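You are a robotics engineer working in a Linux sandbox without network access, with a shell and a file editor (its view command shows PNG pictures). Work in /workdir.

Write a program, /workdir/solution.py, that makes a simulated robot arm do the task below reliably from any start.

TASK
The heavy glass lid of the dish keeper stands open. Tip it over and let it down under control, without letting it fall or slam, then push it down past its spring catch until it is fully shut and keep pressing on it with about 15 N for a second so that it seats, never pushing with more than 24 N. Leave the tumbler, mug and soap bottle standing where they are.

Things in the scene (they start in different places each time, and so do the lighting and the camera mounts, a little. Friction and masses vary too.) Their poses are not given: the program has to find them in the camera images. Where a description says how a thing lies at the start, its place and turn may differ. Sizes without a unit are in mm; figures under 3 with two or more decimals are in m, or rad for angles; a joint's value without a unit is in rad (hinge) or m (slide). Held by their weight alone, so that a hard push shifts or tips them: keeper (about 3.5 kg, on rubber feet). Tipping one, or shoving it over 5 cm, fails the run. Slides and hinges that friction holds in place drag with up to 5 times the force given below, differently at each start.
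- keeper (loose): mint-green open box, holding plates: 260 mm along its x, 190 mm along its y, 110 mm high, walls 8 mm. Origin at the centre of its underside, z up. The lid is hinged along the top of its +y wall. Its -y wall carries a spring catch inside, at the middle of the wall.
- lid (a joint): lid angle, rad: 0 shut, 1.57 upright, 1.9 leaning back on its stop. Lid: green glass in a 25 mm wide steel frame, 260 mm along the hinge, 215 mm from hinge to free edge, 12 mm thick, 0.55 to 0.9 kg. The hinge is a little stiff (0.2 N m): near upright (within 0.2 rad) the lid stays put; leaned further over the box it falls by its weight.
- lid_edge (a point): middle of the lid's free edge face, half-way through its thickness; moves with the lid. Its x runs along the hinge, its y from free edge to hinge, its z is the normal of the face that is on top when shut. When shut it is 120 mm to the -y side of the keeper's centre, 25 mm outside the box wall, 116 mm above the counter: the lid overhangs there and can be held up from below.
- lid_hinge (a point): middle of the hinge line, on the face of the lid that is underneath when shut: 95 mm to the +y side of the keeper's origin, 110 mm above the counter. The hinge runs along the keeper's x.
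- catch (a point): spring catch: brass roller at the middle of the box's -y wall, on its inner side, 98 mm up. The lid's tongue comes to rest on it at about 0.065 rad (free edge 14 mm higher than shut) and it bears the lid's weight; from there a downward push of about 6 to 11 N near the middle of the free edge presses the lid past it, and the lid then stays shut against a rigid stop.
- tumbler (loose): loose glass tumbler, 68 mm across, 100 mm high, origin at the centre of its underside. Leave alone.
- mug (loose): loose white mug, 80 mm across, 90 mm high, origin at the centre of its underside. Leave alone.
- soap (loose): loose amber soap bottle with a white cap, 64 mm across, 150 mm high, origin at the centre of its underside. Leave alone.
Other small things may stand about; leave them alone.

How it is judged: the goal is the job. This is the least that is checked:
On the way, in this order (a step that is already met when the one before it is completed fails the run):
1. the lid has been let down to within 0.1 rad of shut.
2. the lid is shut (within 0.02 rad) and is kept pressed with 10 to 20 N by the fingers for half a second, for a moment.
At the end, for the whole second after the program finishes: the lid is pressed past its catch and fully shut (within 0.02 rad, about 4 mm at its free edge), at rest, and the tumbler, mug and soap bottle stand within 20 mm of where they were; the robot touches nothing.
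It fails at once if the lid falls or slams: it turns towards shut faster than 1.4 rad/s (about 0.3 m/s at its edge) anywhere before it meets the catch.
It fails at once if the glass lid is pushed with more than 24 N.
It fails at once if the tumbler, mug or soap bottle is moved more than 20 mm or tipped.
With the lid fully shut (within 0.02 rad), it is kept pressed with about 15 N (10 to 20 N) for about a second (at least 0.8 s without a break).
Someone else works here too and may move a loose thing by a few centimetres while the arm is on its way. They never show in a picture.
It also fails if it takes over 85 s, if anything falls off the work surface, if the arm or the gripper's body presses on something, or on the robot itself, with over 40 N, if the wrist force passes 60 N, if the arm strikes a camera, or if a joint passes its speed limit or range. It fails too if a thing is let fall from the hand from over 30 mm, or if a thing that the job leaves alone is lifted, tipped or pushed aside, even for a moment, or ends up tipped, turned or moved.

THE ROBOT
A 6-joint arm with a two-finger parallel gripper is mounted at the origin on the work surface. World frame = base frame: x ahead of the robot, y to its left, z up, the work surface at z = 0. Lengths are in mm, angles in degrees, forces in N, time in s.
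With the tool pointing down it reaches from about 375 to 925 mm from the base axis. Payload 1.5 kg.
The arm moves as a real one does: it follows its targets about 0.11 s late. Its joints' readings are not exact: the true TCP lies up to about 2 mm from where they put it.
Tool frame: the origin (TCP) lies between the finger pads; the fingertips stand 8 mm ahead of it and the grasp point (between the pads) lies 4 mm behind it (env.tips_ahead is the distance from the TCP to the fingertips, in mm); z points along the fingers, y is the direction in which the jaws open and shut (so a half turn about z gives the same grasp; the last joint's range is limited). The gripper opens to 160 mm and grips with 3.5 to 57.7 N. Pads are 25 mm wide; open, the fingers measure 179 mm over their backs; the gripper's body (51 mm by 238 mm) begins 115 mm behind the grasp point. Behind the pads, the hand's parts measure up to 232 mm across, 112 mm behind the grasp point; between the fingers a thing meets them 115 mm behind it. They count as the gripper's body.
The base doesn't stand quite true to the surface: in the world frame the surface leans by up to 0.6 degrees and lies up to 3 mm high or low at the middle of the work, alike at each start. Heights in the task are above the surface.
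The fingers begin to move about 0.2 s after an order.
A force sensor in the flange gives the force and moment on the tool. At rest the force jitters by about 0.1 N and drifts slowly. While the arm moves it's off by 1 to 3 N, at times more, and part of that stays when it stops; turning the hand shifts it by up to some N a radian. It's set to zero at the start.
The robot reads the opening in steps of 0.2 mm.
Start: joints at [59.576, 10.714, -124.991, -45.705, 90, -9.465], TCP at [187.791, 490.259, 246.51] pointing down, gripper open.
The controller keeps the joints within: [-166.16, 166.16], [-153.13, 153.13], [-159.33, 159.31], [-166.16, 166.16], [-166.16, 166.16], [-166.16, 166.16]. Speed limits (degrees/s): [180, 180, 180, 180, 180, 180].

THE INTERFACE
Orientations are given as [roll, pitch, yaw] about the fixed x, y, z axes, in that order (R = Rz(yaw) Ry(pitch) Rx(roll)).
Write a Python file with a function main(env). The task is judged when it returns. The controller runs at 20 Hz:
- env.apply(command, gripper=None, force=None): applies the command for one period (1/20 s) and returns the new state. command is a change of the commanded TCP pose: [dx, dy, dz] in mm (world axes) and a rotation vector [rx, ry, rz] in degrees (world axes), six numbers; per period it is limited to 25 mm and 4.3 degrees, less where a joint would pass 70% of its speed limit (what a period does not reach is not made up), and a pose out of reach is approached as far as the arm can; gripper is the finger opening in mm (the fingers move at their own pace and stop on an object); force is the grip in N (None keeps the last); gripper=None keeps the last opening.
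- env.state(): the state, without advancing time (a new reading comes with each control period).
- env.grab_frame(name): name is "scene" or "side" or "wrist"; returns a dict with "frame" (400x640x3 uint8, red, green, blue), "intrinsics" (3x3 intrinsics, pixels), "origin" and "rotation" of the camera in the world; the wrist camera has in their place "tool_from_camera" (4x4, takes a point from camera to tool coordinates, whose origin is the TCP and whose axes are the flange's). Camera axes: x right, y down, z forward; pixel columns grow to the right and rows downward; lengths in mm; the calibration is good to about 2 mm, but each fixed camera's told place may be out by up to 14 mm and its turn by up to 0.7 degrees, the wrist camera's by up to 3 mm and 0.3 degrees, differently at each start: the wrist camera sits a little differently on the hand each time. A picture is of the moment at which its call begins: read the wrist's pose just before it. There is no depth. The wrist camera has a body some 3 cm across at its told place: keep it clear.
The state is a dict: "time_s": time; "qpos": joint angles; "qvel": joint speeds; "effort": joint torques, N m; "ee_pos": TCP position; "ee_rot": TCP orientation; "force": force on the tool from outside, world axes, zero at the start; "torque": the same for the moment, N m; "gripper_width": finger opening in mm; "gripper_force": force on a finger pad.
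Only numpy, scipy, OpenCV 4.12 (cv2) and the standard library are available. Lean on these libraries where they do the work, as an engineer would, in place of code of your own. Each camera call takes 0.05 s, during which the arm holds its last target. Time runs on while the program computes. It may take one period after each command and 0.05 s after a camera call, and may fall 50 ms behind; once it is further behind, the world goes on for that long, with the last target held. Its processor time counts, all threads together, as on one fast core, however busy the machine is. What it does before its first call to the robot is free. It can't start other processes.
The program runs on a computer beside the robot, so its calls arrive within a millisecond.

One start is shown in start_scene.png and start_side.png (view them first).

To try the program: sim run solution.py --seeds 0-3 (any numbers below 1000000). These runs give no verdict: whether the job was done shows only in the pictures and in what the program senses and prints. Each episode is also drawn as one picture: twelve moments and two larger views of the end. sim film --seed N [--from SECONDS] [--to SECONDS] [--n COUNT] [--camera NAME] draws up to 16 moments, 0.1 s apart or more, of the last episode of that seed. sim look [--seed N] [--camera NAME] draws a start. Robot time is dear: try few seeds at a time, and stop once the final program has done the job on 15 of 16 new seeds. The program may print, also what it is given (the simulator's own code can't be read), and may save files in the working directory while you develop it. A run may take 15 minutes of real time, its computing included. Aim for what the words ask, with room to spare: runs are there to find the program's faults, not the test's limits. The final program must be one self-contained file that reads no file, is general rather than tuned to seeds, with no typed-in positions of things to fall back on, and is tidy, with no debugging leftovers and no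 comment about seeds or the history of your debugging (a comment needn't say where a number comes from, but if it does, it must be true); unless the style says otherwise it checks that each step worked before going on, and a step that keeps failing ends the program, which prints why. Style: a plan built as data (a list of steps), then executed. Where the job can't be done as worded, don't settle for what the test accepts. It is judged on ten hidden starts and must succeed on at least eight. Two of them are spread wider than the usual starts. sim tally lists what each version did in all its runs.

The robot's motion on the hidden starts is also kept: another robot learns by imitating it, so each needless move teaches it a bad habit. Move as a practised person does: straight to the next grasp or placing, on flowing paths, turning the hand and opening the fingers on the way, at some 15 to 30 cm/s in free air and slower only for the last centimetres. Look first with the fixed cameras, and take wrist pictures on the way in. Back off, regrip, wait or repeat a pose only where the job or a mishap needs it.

View /workdir/start_scene.png

View /workdir/start_side.png

```bash
cd /workdir; ls -la; sim --help; sim run --help; sim look --help; sim film --help; nproc; python3 -c "import matplotlib" 
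```

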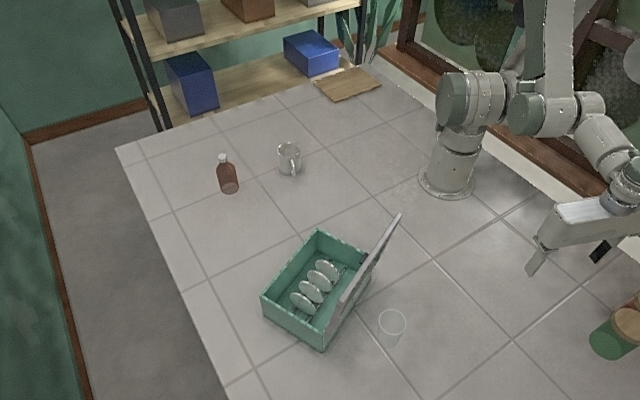

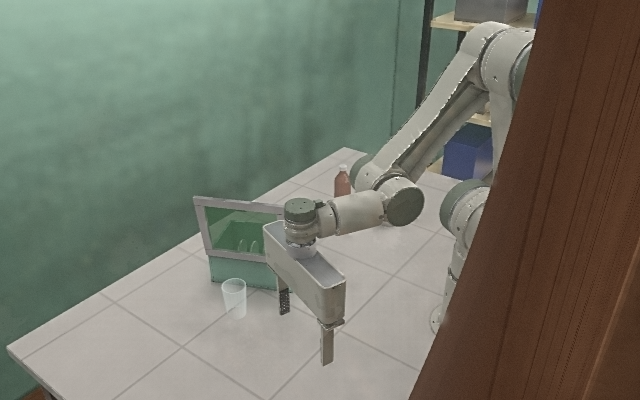

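```text
total 684
drwxr-xr-x  3 agent agent   4096 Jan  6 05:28 .
drwxr-xr-x 23 root  root    4096 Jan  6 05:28 ..
drwxr-xr-x  2 agent agent   4096 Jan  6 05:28 pics
-rw-r--r--  1 agent agent 364013 Jan  1  1970 start_scene.png
-rw-r--r--  1 agent agent 320383 Jan  1  1970 start_side.png
usage: sim [-h] {run,look,film,tally} ...

positional arguments:
  {run,look,film,tally}

options:
  -h, --help            show this help message and exit
usage: sim run [-h] [--seeds SEEDS] [--film] program

positional arguments:
  program

options:
  -h, --help     show this help message and exit
  --seeds SEEDS
  --film
usage: sim look [-h] [--seed SEED] [--camera CAMERA]

options:
  -h, --help       show this help message and exit
  --seed SEED
  --camera CAMERA
usage: sim film [-h] [--seed SEED] [--from START] [--to STOP] [--n N]
                [--camera CAMERA]

options:
  -h, --help       show this help message and exit
  --seed SEED
  --from START
  --to STOP
  --n N
  --camera CAMERA
4
Traceback (most recent call last):
  File "<string>", line 1, in <module>
    import matplotlib
ModuleNotFoundError: No module named 'matplotlib'
```

```bash
cd /workdir; for s in 1 2 3 4 5 6; do sim look --seed $s; done; sim look --seed 1 --camera wrist; ls pics
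```

```text
picture: /workdir/pics/look_1.png
picture: /workdir/pics/look_2.png
picture: /workdir/pics/look_3.png
picture: /workdir/pics/look_4.png
picture: /workdir/pics/look_5.png
picture: /workdir/pics/look_6.png
picture: /workdir/pics/look_7.png
look_1.png
look_2.png
look_3.png
look_4.png
look_5.png
look_6.png
look_7.png
```

```bash
cd /workdir; python3 -c "
import cv2,numpy as np
im=[cv2.imread(f'pics/look_{i}.png') for i in range(1,8)]
print([i.shape for i in im])
cv2.imwrite('m.png',np.vstack([np.hstack(im[0:2]),np.hstack(im[2:4]),np.hstack(im[4:6])]))"
```

View /workdir/m.png

View /workdir/pics/look_7.png

```text
[(400, 640, 3), (400, 640, 3), (400, 640, 3), (400, 640, 3), (400, 640, 3), (400, 640, 3), (400, 640, 3)]
```

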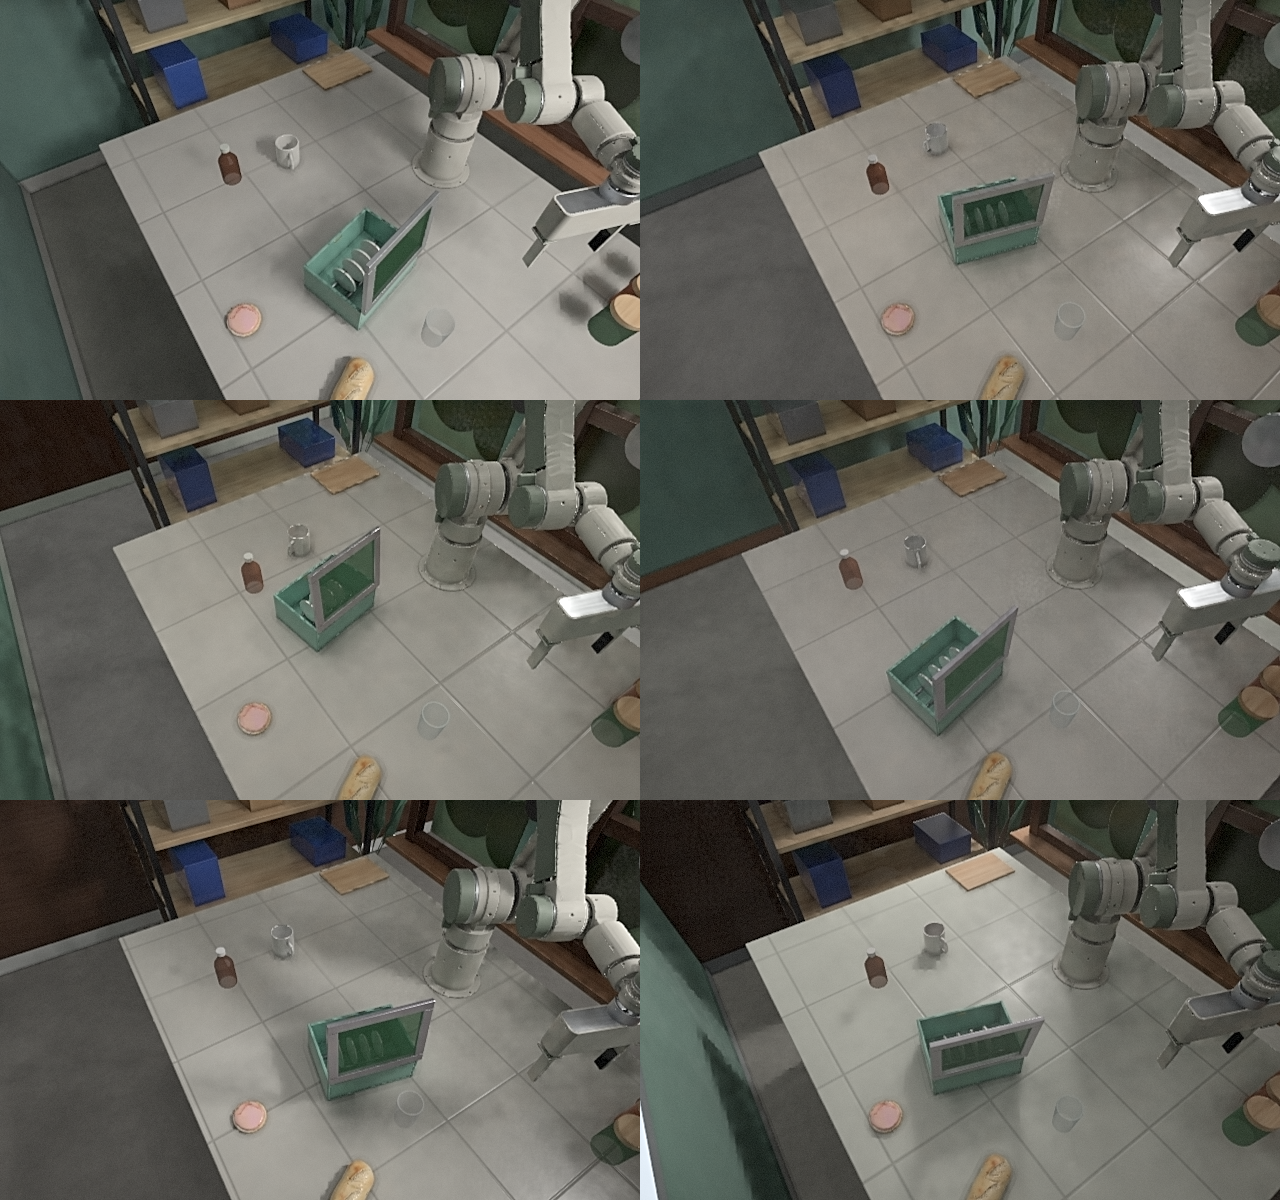

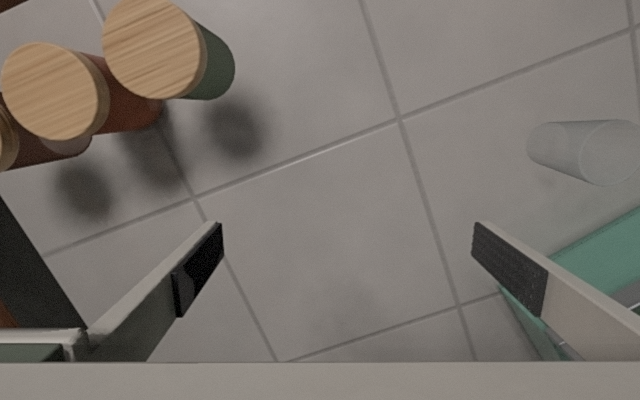

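```bash
cd /workdir; mkdir -p data; cat > grab.py <<'E'
import pickle,os,numpy as np
def main(env):
    s=env.state()
    d={n:env.grab_frame(n) for n in ("scene","side","wrist")}
    d['state']=s
    k=len(os.listdir('/workdir/data'))
    import hashlib
    pickle.dump(d,open('/workdir/data/s_%s.pkl'%hashlib.md5(d['scene']['frame'].tobytes()).hexdigest()[:6],'wb'))
    np.set_printoptions(precision=3,suppress=True)
    print(hashlib.md5(d['scene']['frame'].tobytes()).hexdigest()[:6],s,env.tips_ahead,[a for a in dir(env) if a[0]!='_'])
    for n in ("scene","side","wrist"): print(n,{k:v for k,v in d[n].items() if k!='frame'})
E
time sim run grab.py --seeds 0-1; ls data pics
```

```text
seed 0: ran (1.45 s)
  peaks (forces smoothed over 0.04 s; joint_speed as a share of its limit): {'wrist_N': 0.42, 'joint_speed': 0.0}
  printed:
    8e45bf {'time_s': 0.0, 'qpos': array([  59.578,   11.017, -125.452,  -45.371,   90.003,   -9.466]), 'qvel': array([ 0.009, -0.057,  0.021, -0.083, -0.089,  0.003]), 'effort': array([ -0.278, -31.086,  19.63 ,  -5.112,  -0.025,   0.009]), 'ee_pos': array([184.633, 484.939, 239.096]), 'ee_rot': array([-179.816,    1.083,   69.046]), 'force': array([0., 0., 0.]), 'torque': array([-0.   , -0.001,  0.001]), 'gripper_force': 0.0, 'gripper_width': 159.98399999999998} 8.0 ['Unreachable', 'apply', 'grab_frame', 'state', 'tips_ahead']
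    scene {'intrinsics': array([[397.656,   0.   , 324.718],
           [  0.   , 397.656, 201.122],
           [  0.   ,   0.   ,   1.   ]]), 'origin': array([ 895.922,  585.538, 1038.786]), 'rotation': array([-140.674,   -0.783,  146.436])}
    side {'intrinsics': array([[528.97 ,   0.   , 310.319],
           [  0.   , 528.97 , 202.482],
           [  0.   ,   0.   ,   1.   ]]), 'origin': array([-308.18 , 1096.479,  999.878]), 'rotation': array([-120.796,   -1.546, -141.818])}
    wrist {'intrinsics': array([[327.348,   0.   , 321.841],
           [  0.   , 327.348, 194.32 ],
           [  0.   ,   0.   ,   1.   ]]), 'tool_from_camera': array([[  -0.001,   -0.969,   -0.247,   78.904],
           [   1.   ,   -0.001,    0.001,  -18.645],
           [  -0.001,   -0.247,    0.969, -191.412],
           [   0.   ,    0.   ,    0.   ,    1.   ]])}
seed 1: ran (1.45 s)
  peaks (forces smoothed over 0.04 s; joint_speed as a share of its limit): {'wrist_N': 0.42, 'joint_speed': 0.0}
  printed:
    67d3d9 {'time_s': 0.0, 'qpos': array([  59.578,   11.017, -125.452,  -45.371,   90.003,   -9.465]), 'qvel': array([-0.027, -0.031,  0.029, -0.063,  0.012,  0.049]), 'effort': array([ -0.273, -31.115,  19.641,  -5.108,  -0.001,   0.02 ]), 'ee_pos': array([184.628, 484.938, 239.091]), 'ee_rot': array([-179.816,    1.083,   69.045]), 'force': array([0., 0., 0.]), 'torque': array([0.012, 0.008, 0.004]), 'gripper_force': 0.0, 'gripper_width': 159.98399999999998} 8.0 ['Unreachable', 'apply', 'grab_frame', 'state', 'tips_ahead']
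    scene {'intrinsics': array([[397.656,   0.   , 324.718],
           [  0.   , 397.656, 201.122],
           [  0.   ,   0.   ,   1.   ]]), 'origin': array([901.917, 566.096, 992.868]), 'rotation': array([-140.715,   -0.339,  145.038])}
    side {'intrinsics': array([[528.97 ,   0.   , 310.319],
           [  0.   , 528.97 , 202.482],
           [  0.   ,   0.   ,   1.   ]]), 'origin': array([-308.303, 1110.098, 1015.152]), 'rotation': array([-120.794,    0.397, -143.354])}
    wrist {'intrinsics': array([[327.348,   0.   , 321.841],
           [  0.   , 327.348, 194.32 ],
           [  0.   ,   0.   ,   1.   ]]), 'tool_from_camera': array([[  -0.001,   -0.969,   -0.247,   78.904],
           [   1.   ,   -0.001,    0.001,  -18.643],
           [  -0.001,   -0.247,    0.969, -191.413],
           [   0.   ,    0.   ,    0.   ,    1.   ]])}
2 run
data:
s_67d3d9.pkl
s_8e45bf.pkl

pics:
look_1.png
look_2.png
look_3.png
look_4.png
look_5.png
look_6.png
look_7.png

real	0m3.392s
user	0m0.050s
sys	0m0.009s
```

```bash
cd /workdir; rm data/*; cat > grab.py <<'E'
import pickle,os
def main(env):
    s=env.state()
    d={n:env.grab_frame(n) for n in ("scene","side","wrist")}
    d['state']=s
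    import hashlib
    h=hashlib.md5(d['scene']['frame'].tobytes()).hexdigest()[:6]
    pickle.dump(d,open('/workdir/data/s_%s.pkl'%h,'wb'))
    print('H',h)
E
sim run grab.py --seeds 0-19 > g.log; python3 - <<'E'
import re,os,pickle,cv2,numpy as np
t=open('g.log').read()
for s,h in re.findall(r'seed (\d+):.*?H (\w+)',t,re.S): os.rename(f'data/s_{h}.pkl',f'data/start{s}.pkl')
D=[pickle.load(open(f'data/start{i}.pkl','rb')) for i in range(20)]
for n,(a,b,c,d) in (('scene',(100,400,150,500)),('side',(100,400,130,480))):
    im=[x[n]['frame'][a:b,c:d,::-1] for x in D]
    cv2.imwrite(n+'.png',np.vstack([np.hstack(im[i:i+5]) for i in range(0,20,5)]))
E
```

View /workdir/scene.png

View /workdir/side.png

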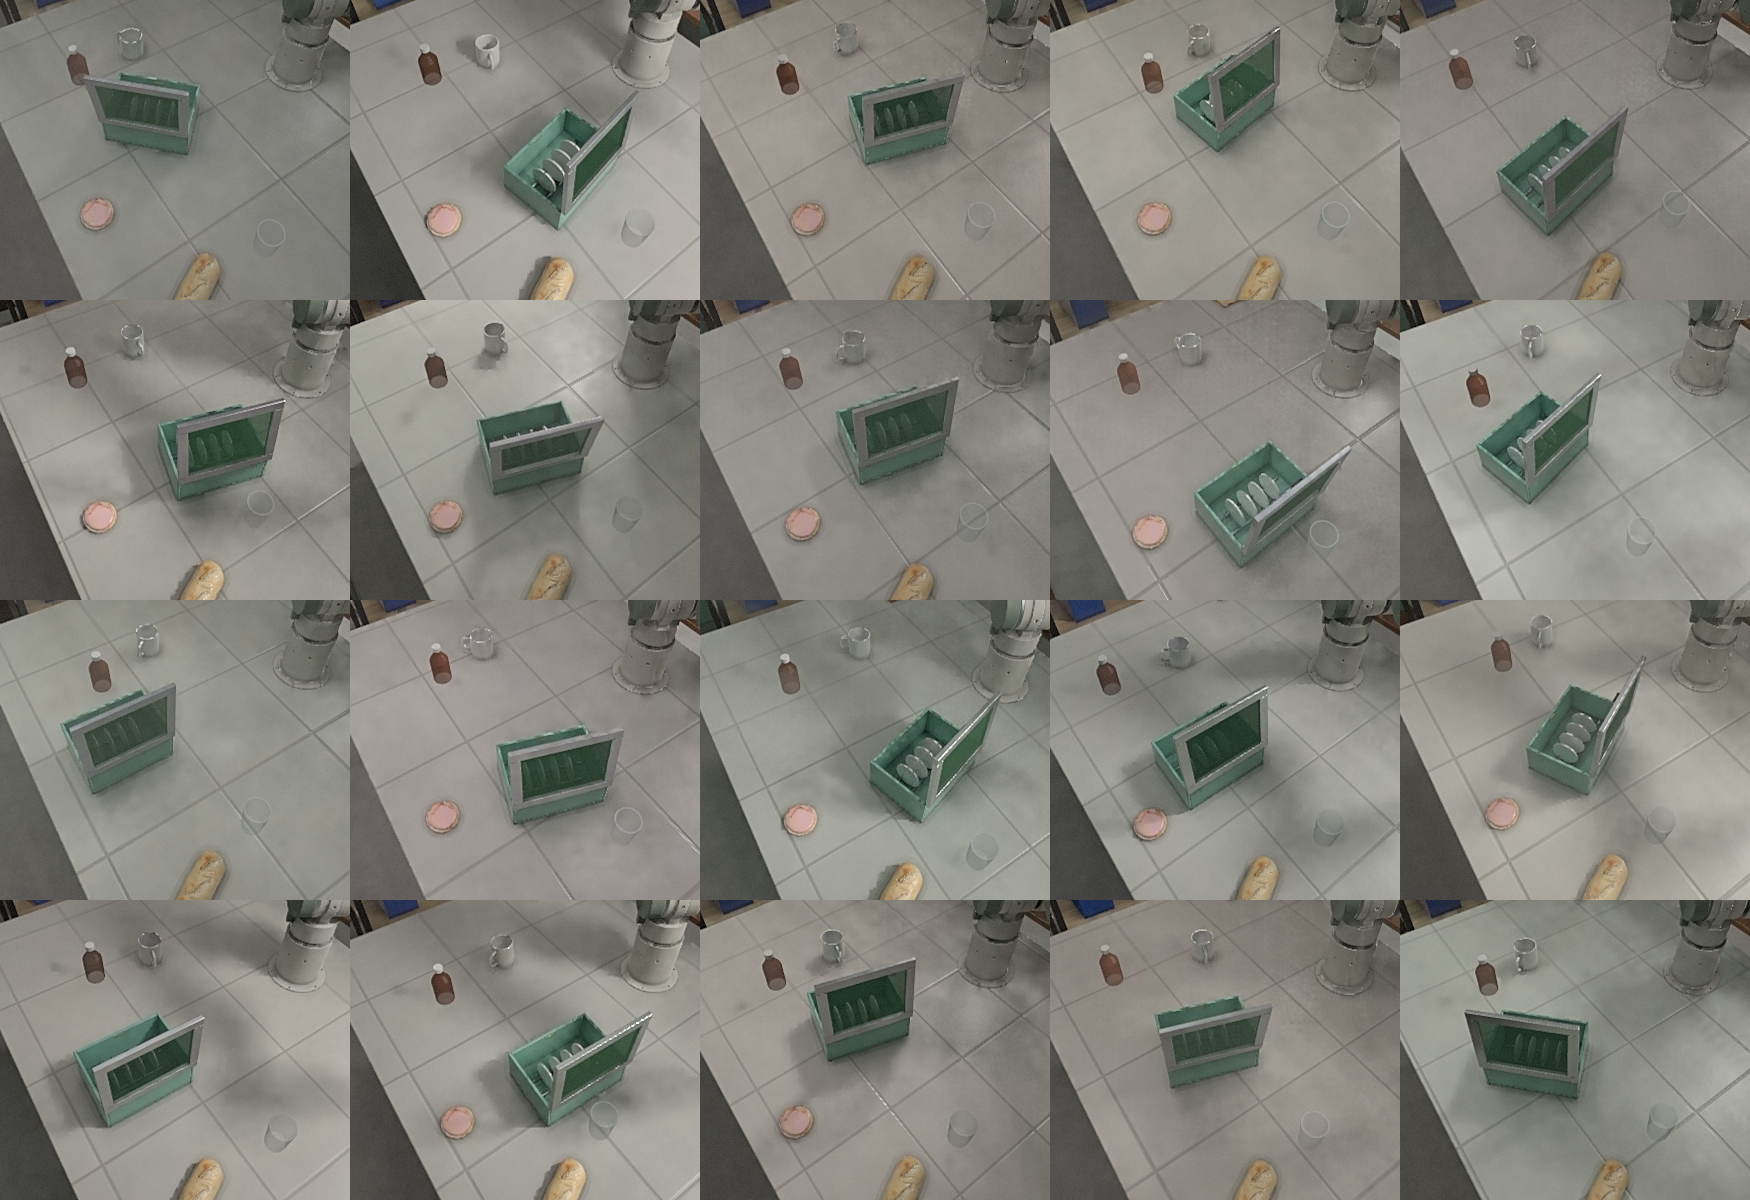

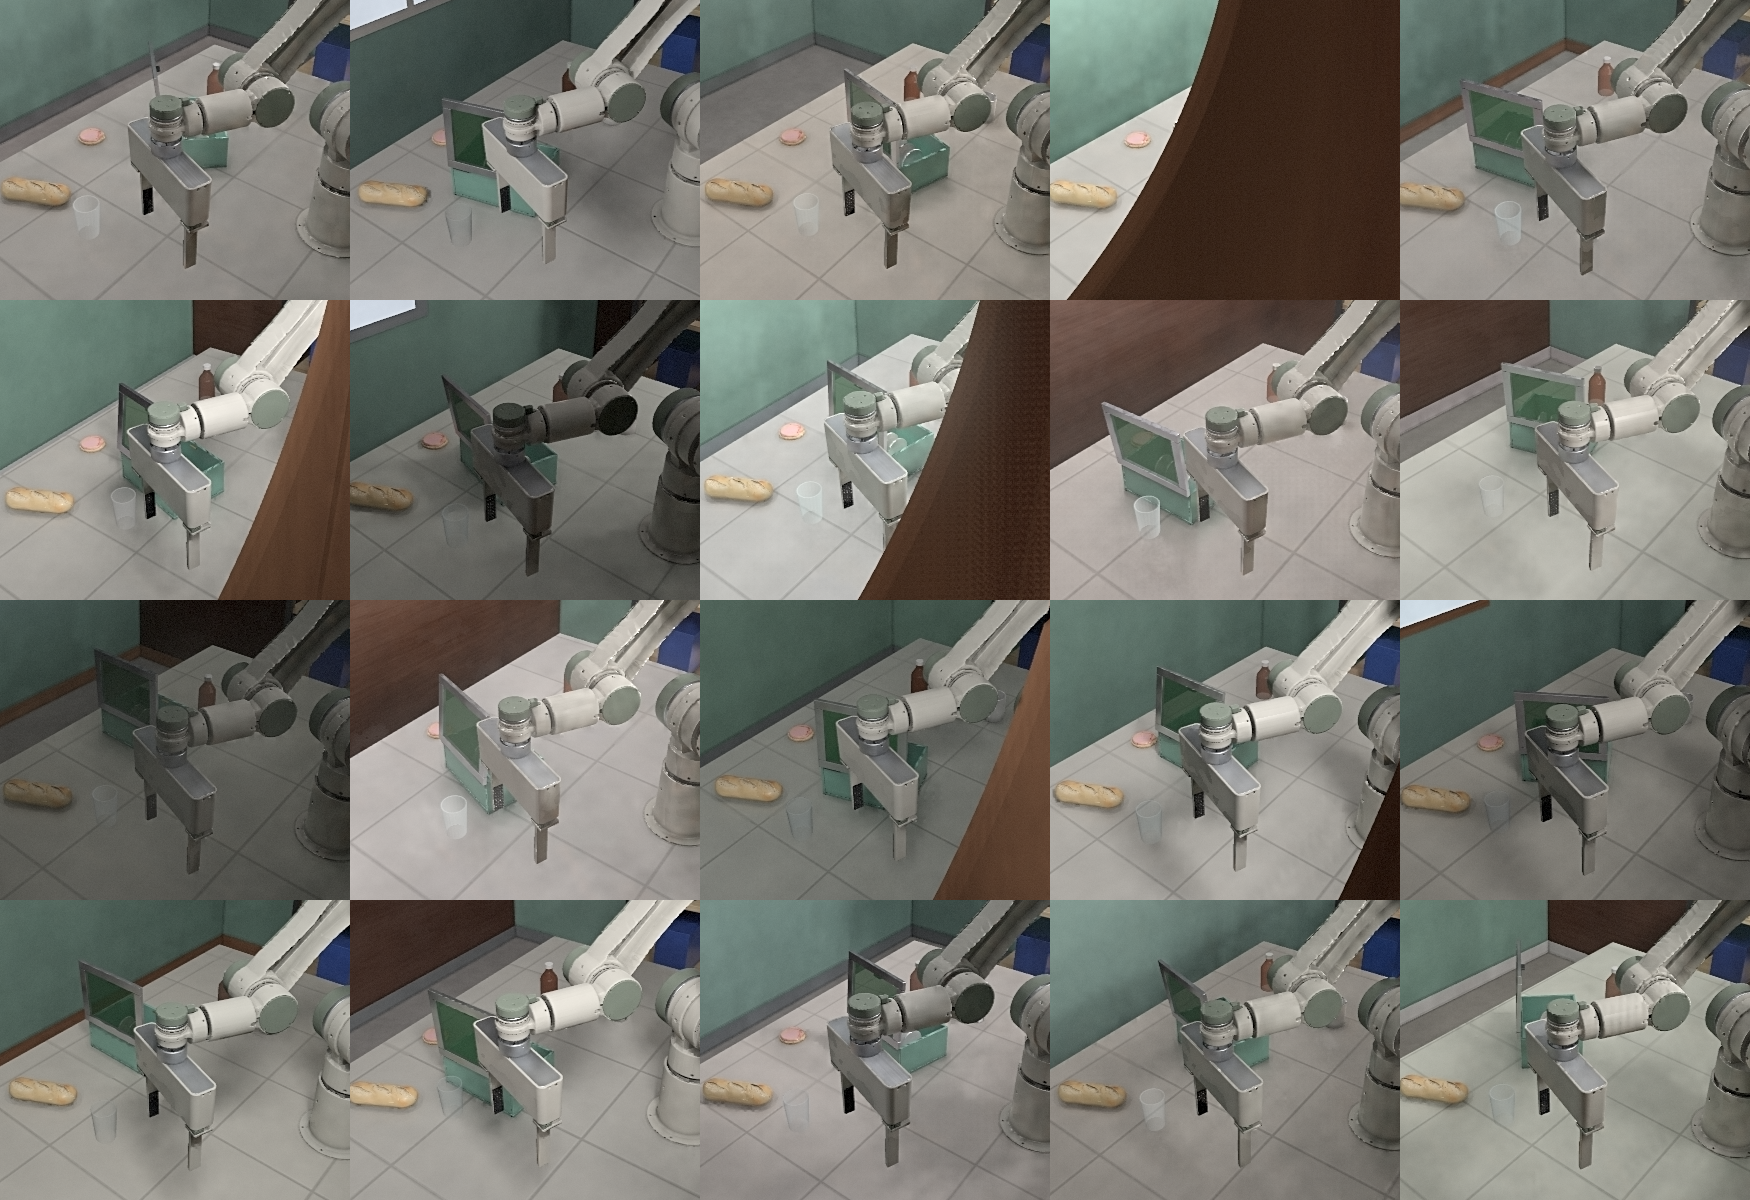

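```bash
cd /workdir; python3 - <<'E'
import pickle,cv2,numpy as np
D=[pickle.load(open(f'data/start{i}.pkl','rb')) for i in range(20)]
rows=[]
for i,(r,c) in ((1,(170,290)),(14,(140,260)),(10,(130,190)),(8,(200,280))):
    f=D[i]['scene']['frame'][r:r+170,c:c+170]
    g=cv2.GaussianBlur(f.astype(np.float32),(0,0),.7)
    e=(g[...,1]-g[...,0])/(g[...,1]+g[...,0]+10)
    a=cv2.resize(f[...,::-1],None,fx=3,fy=3,interpolation=cv2.INTER_CUBIC)
    b=cv2.resize(np.clip(e*800+40,0,255).astype(np.uint8),None,fx=3,fy=3)
    rows.append(np.vstack([a,cv2.cvtColor(b,cv2.COLOR_GRAY2BGR)]))
cv2.imwrite('m.png',np.hstack(rows))
E
```

View /workdir/m.png

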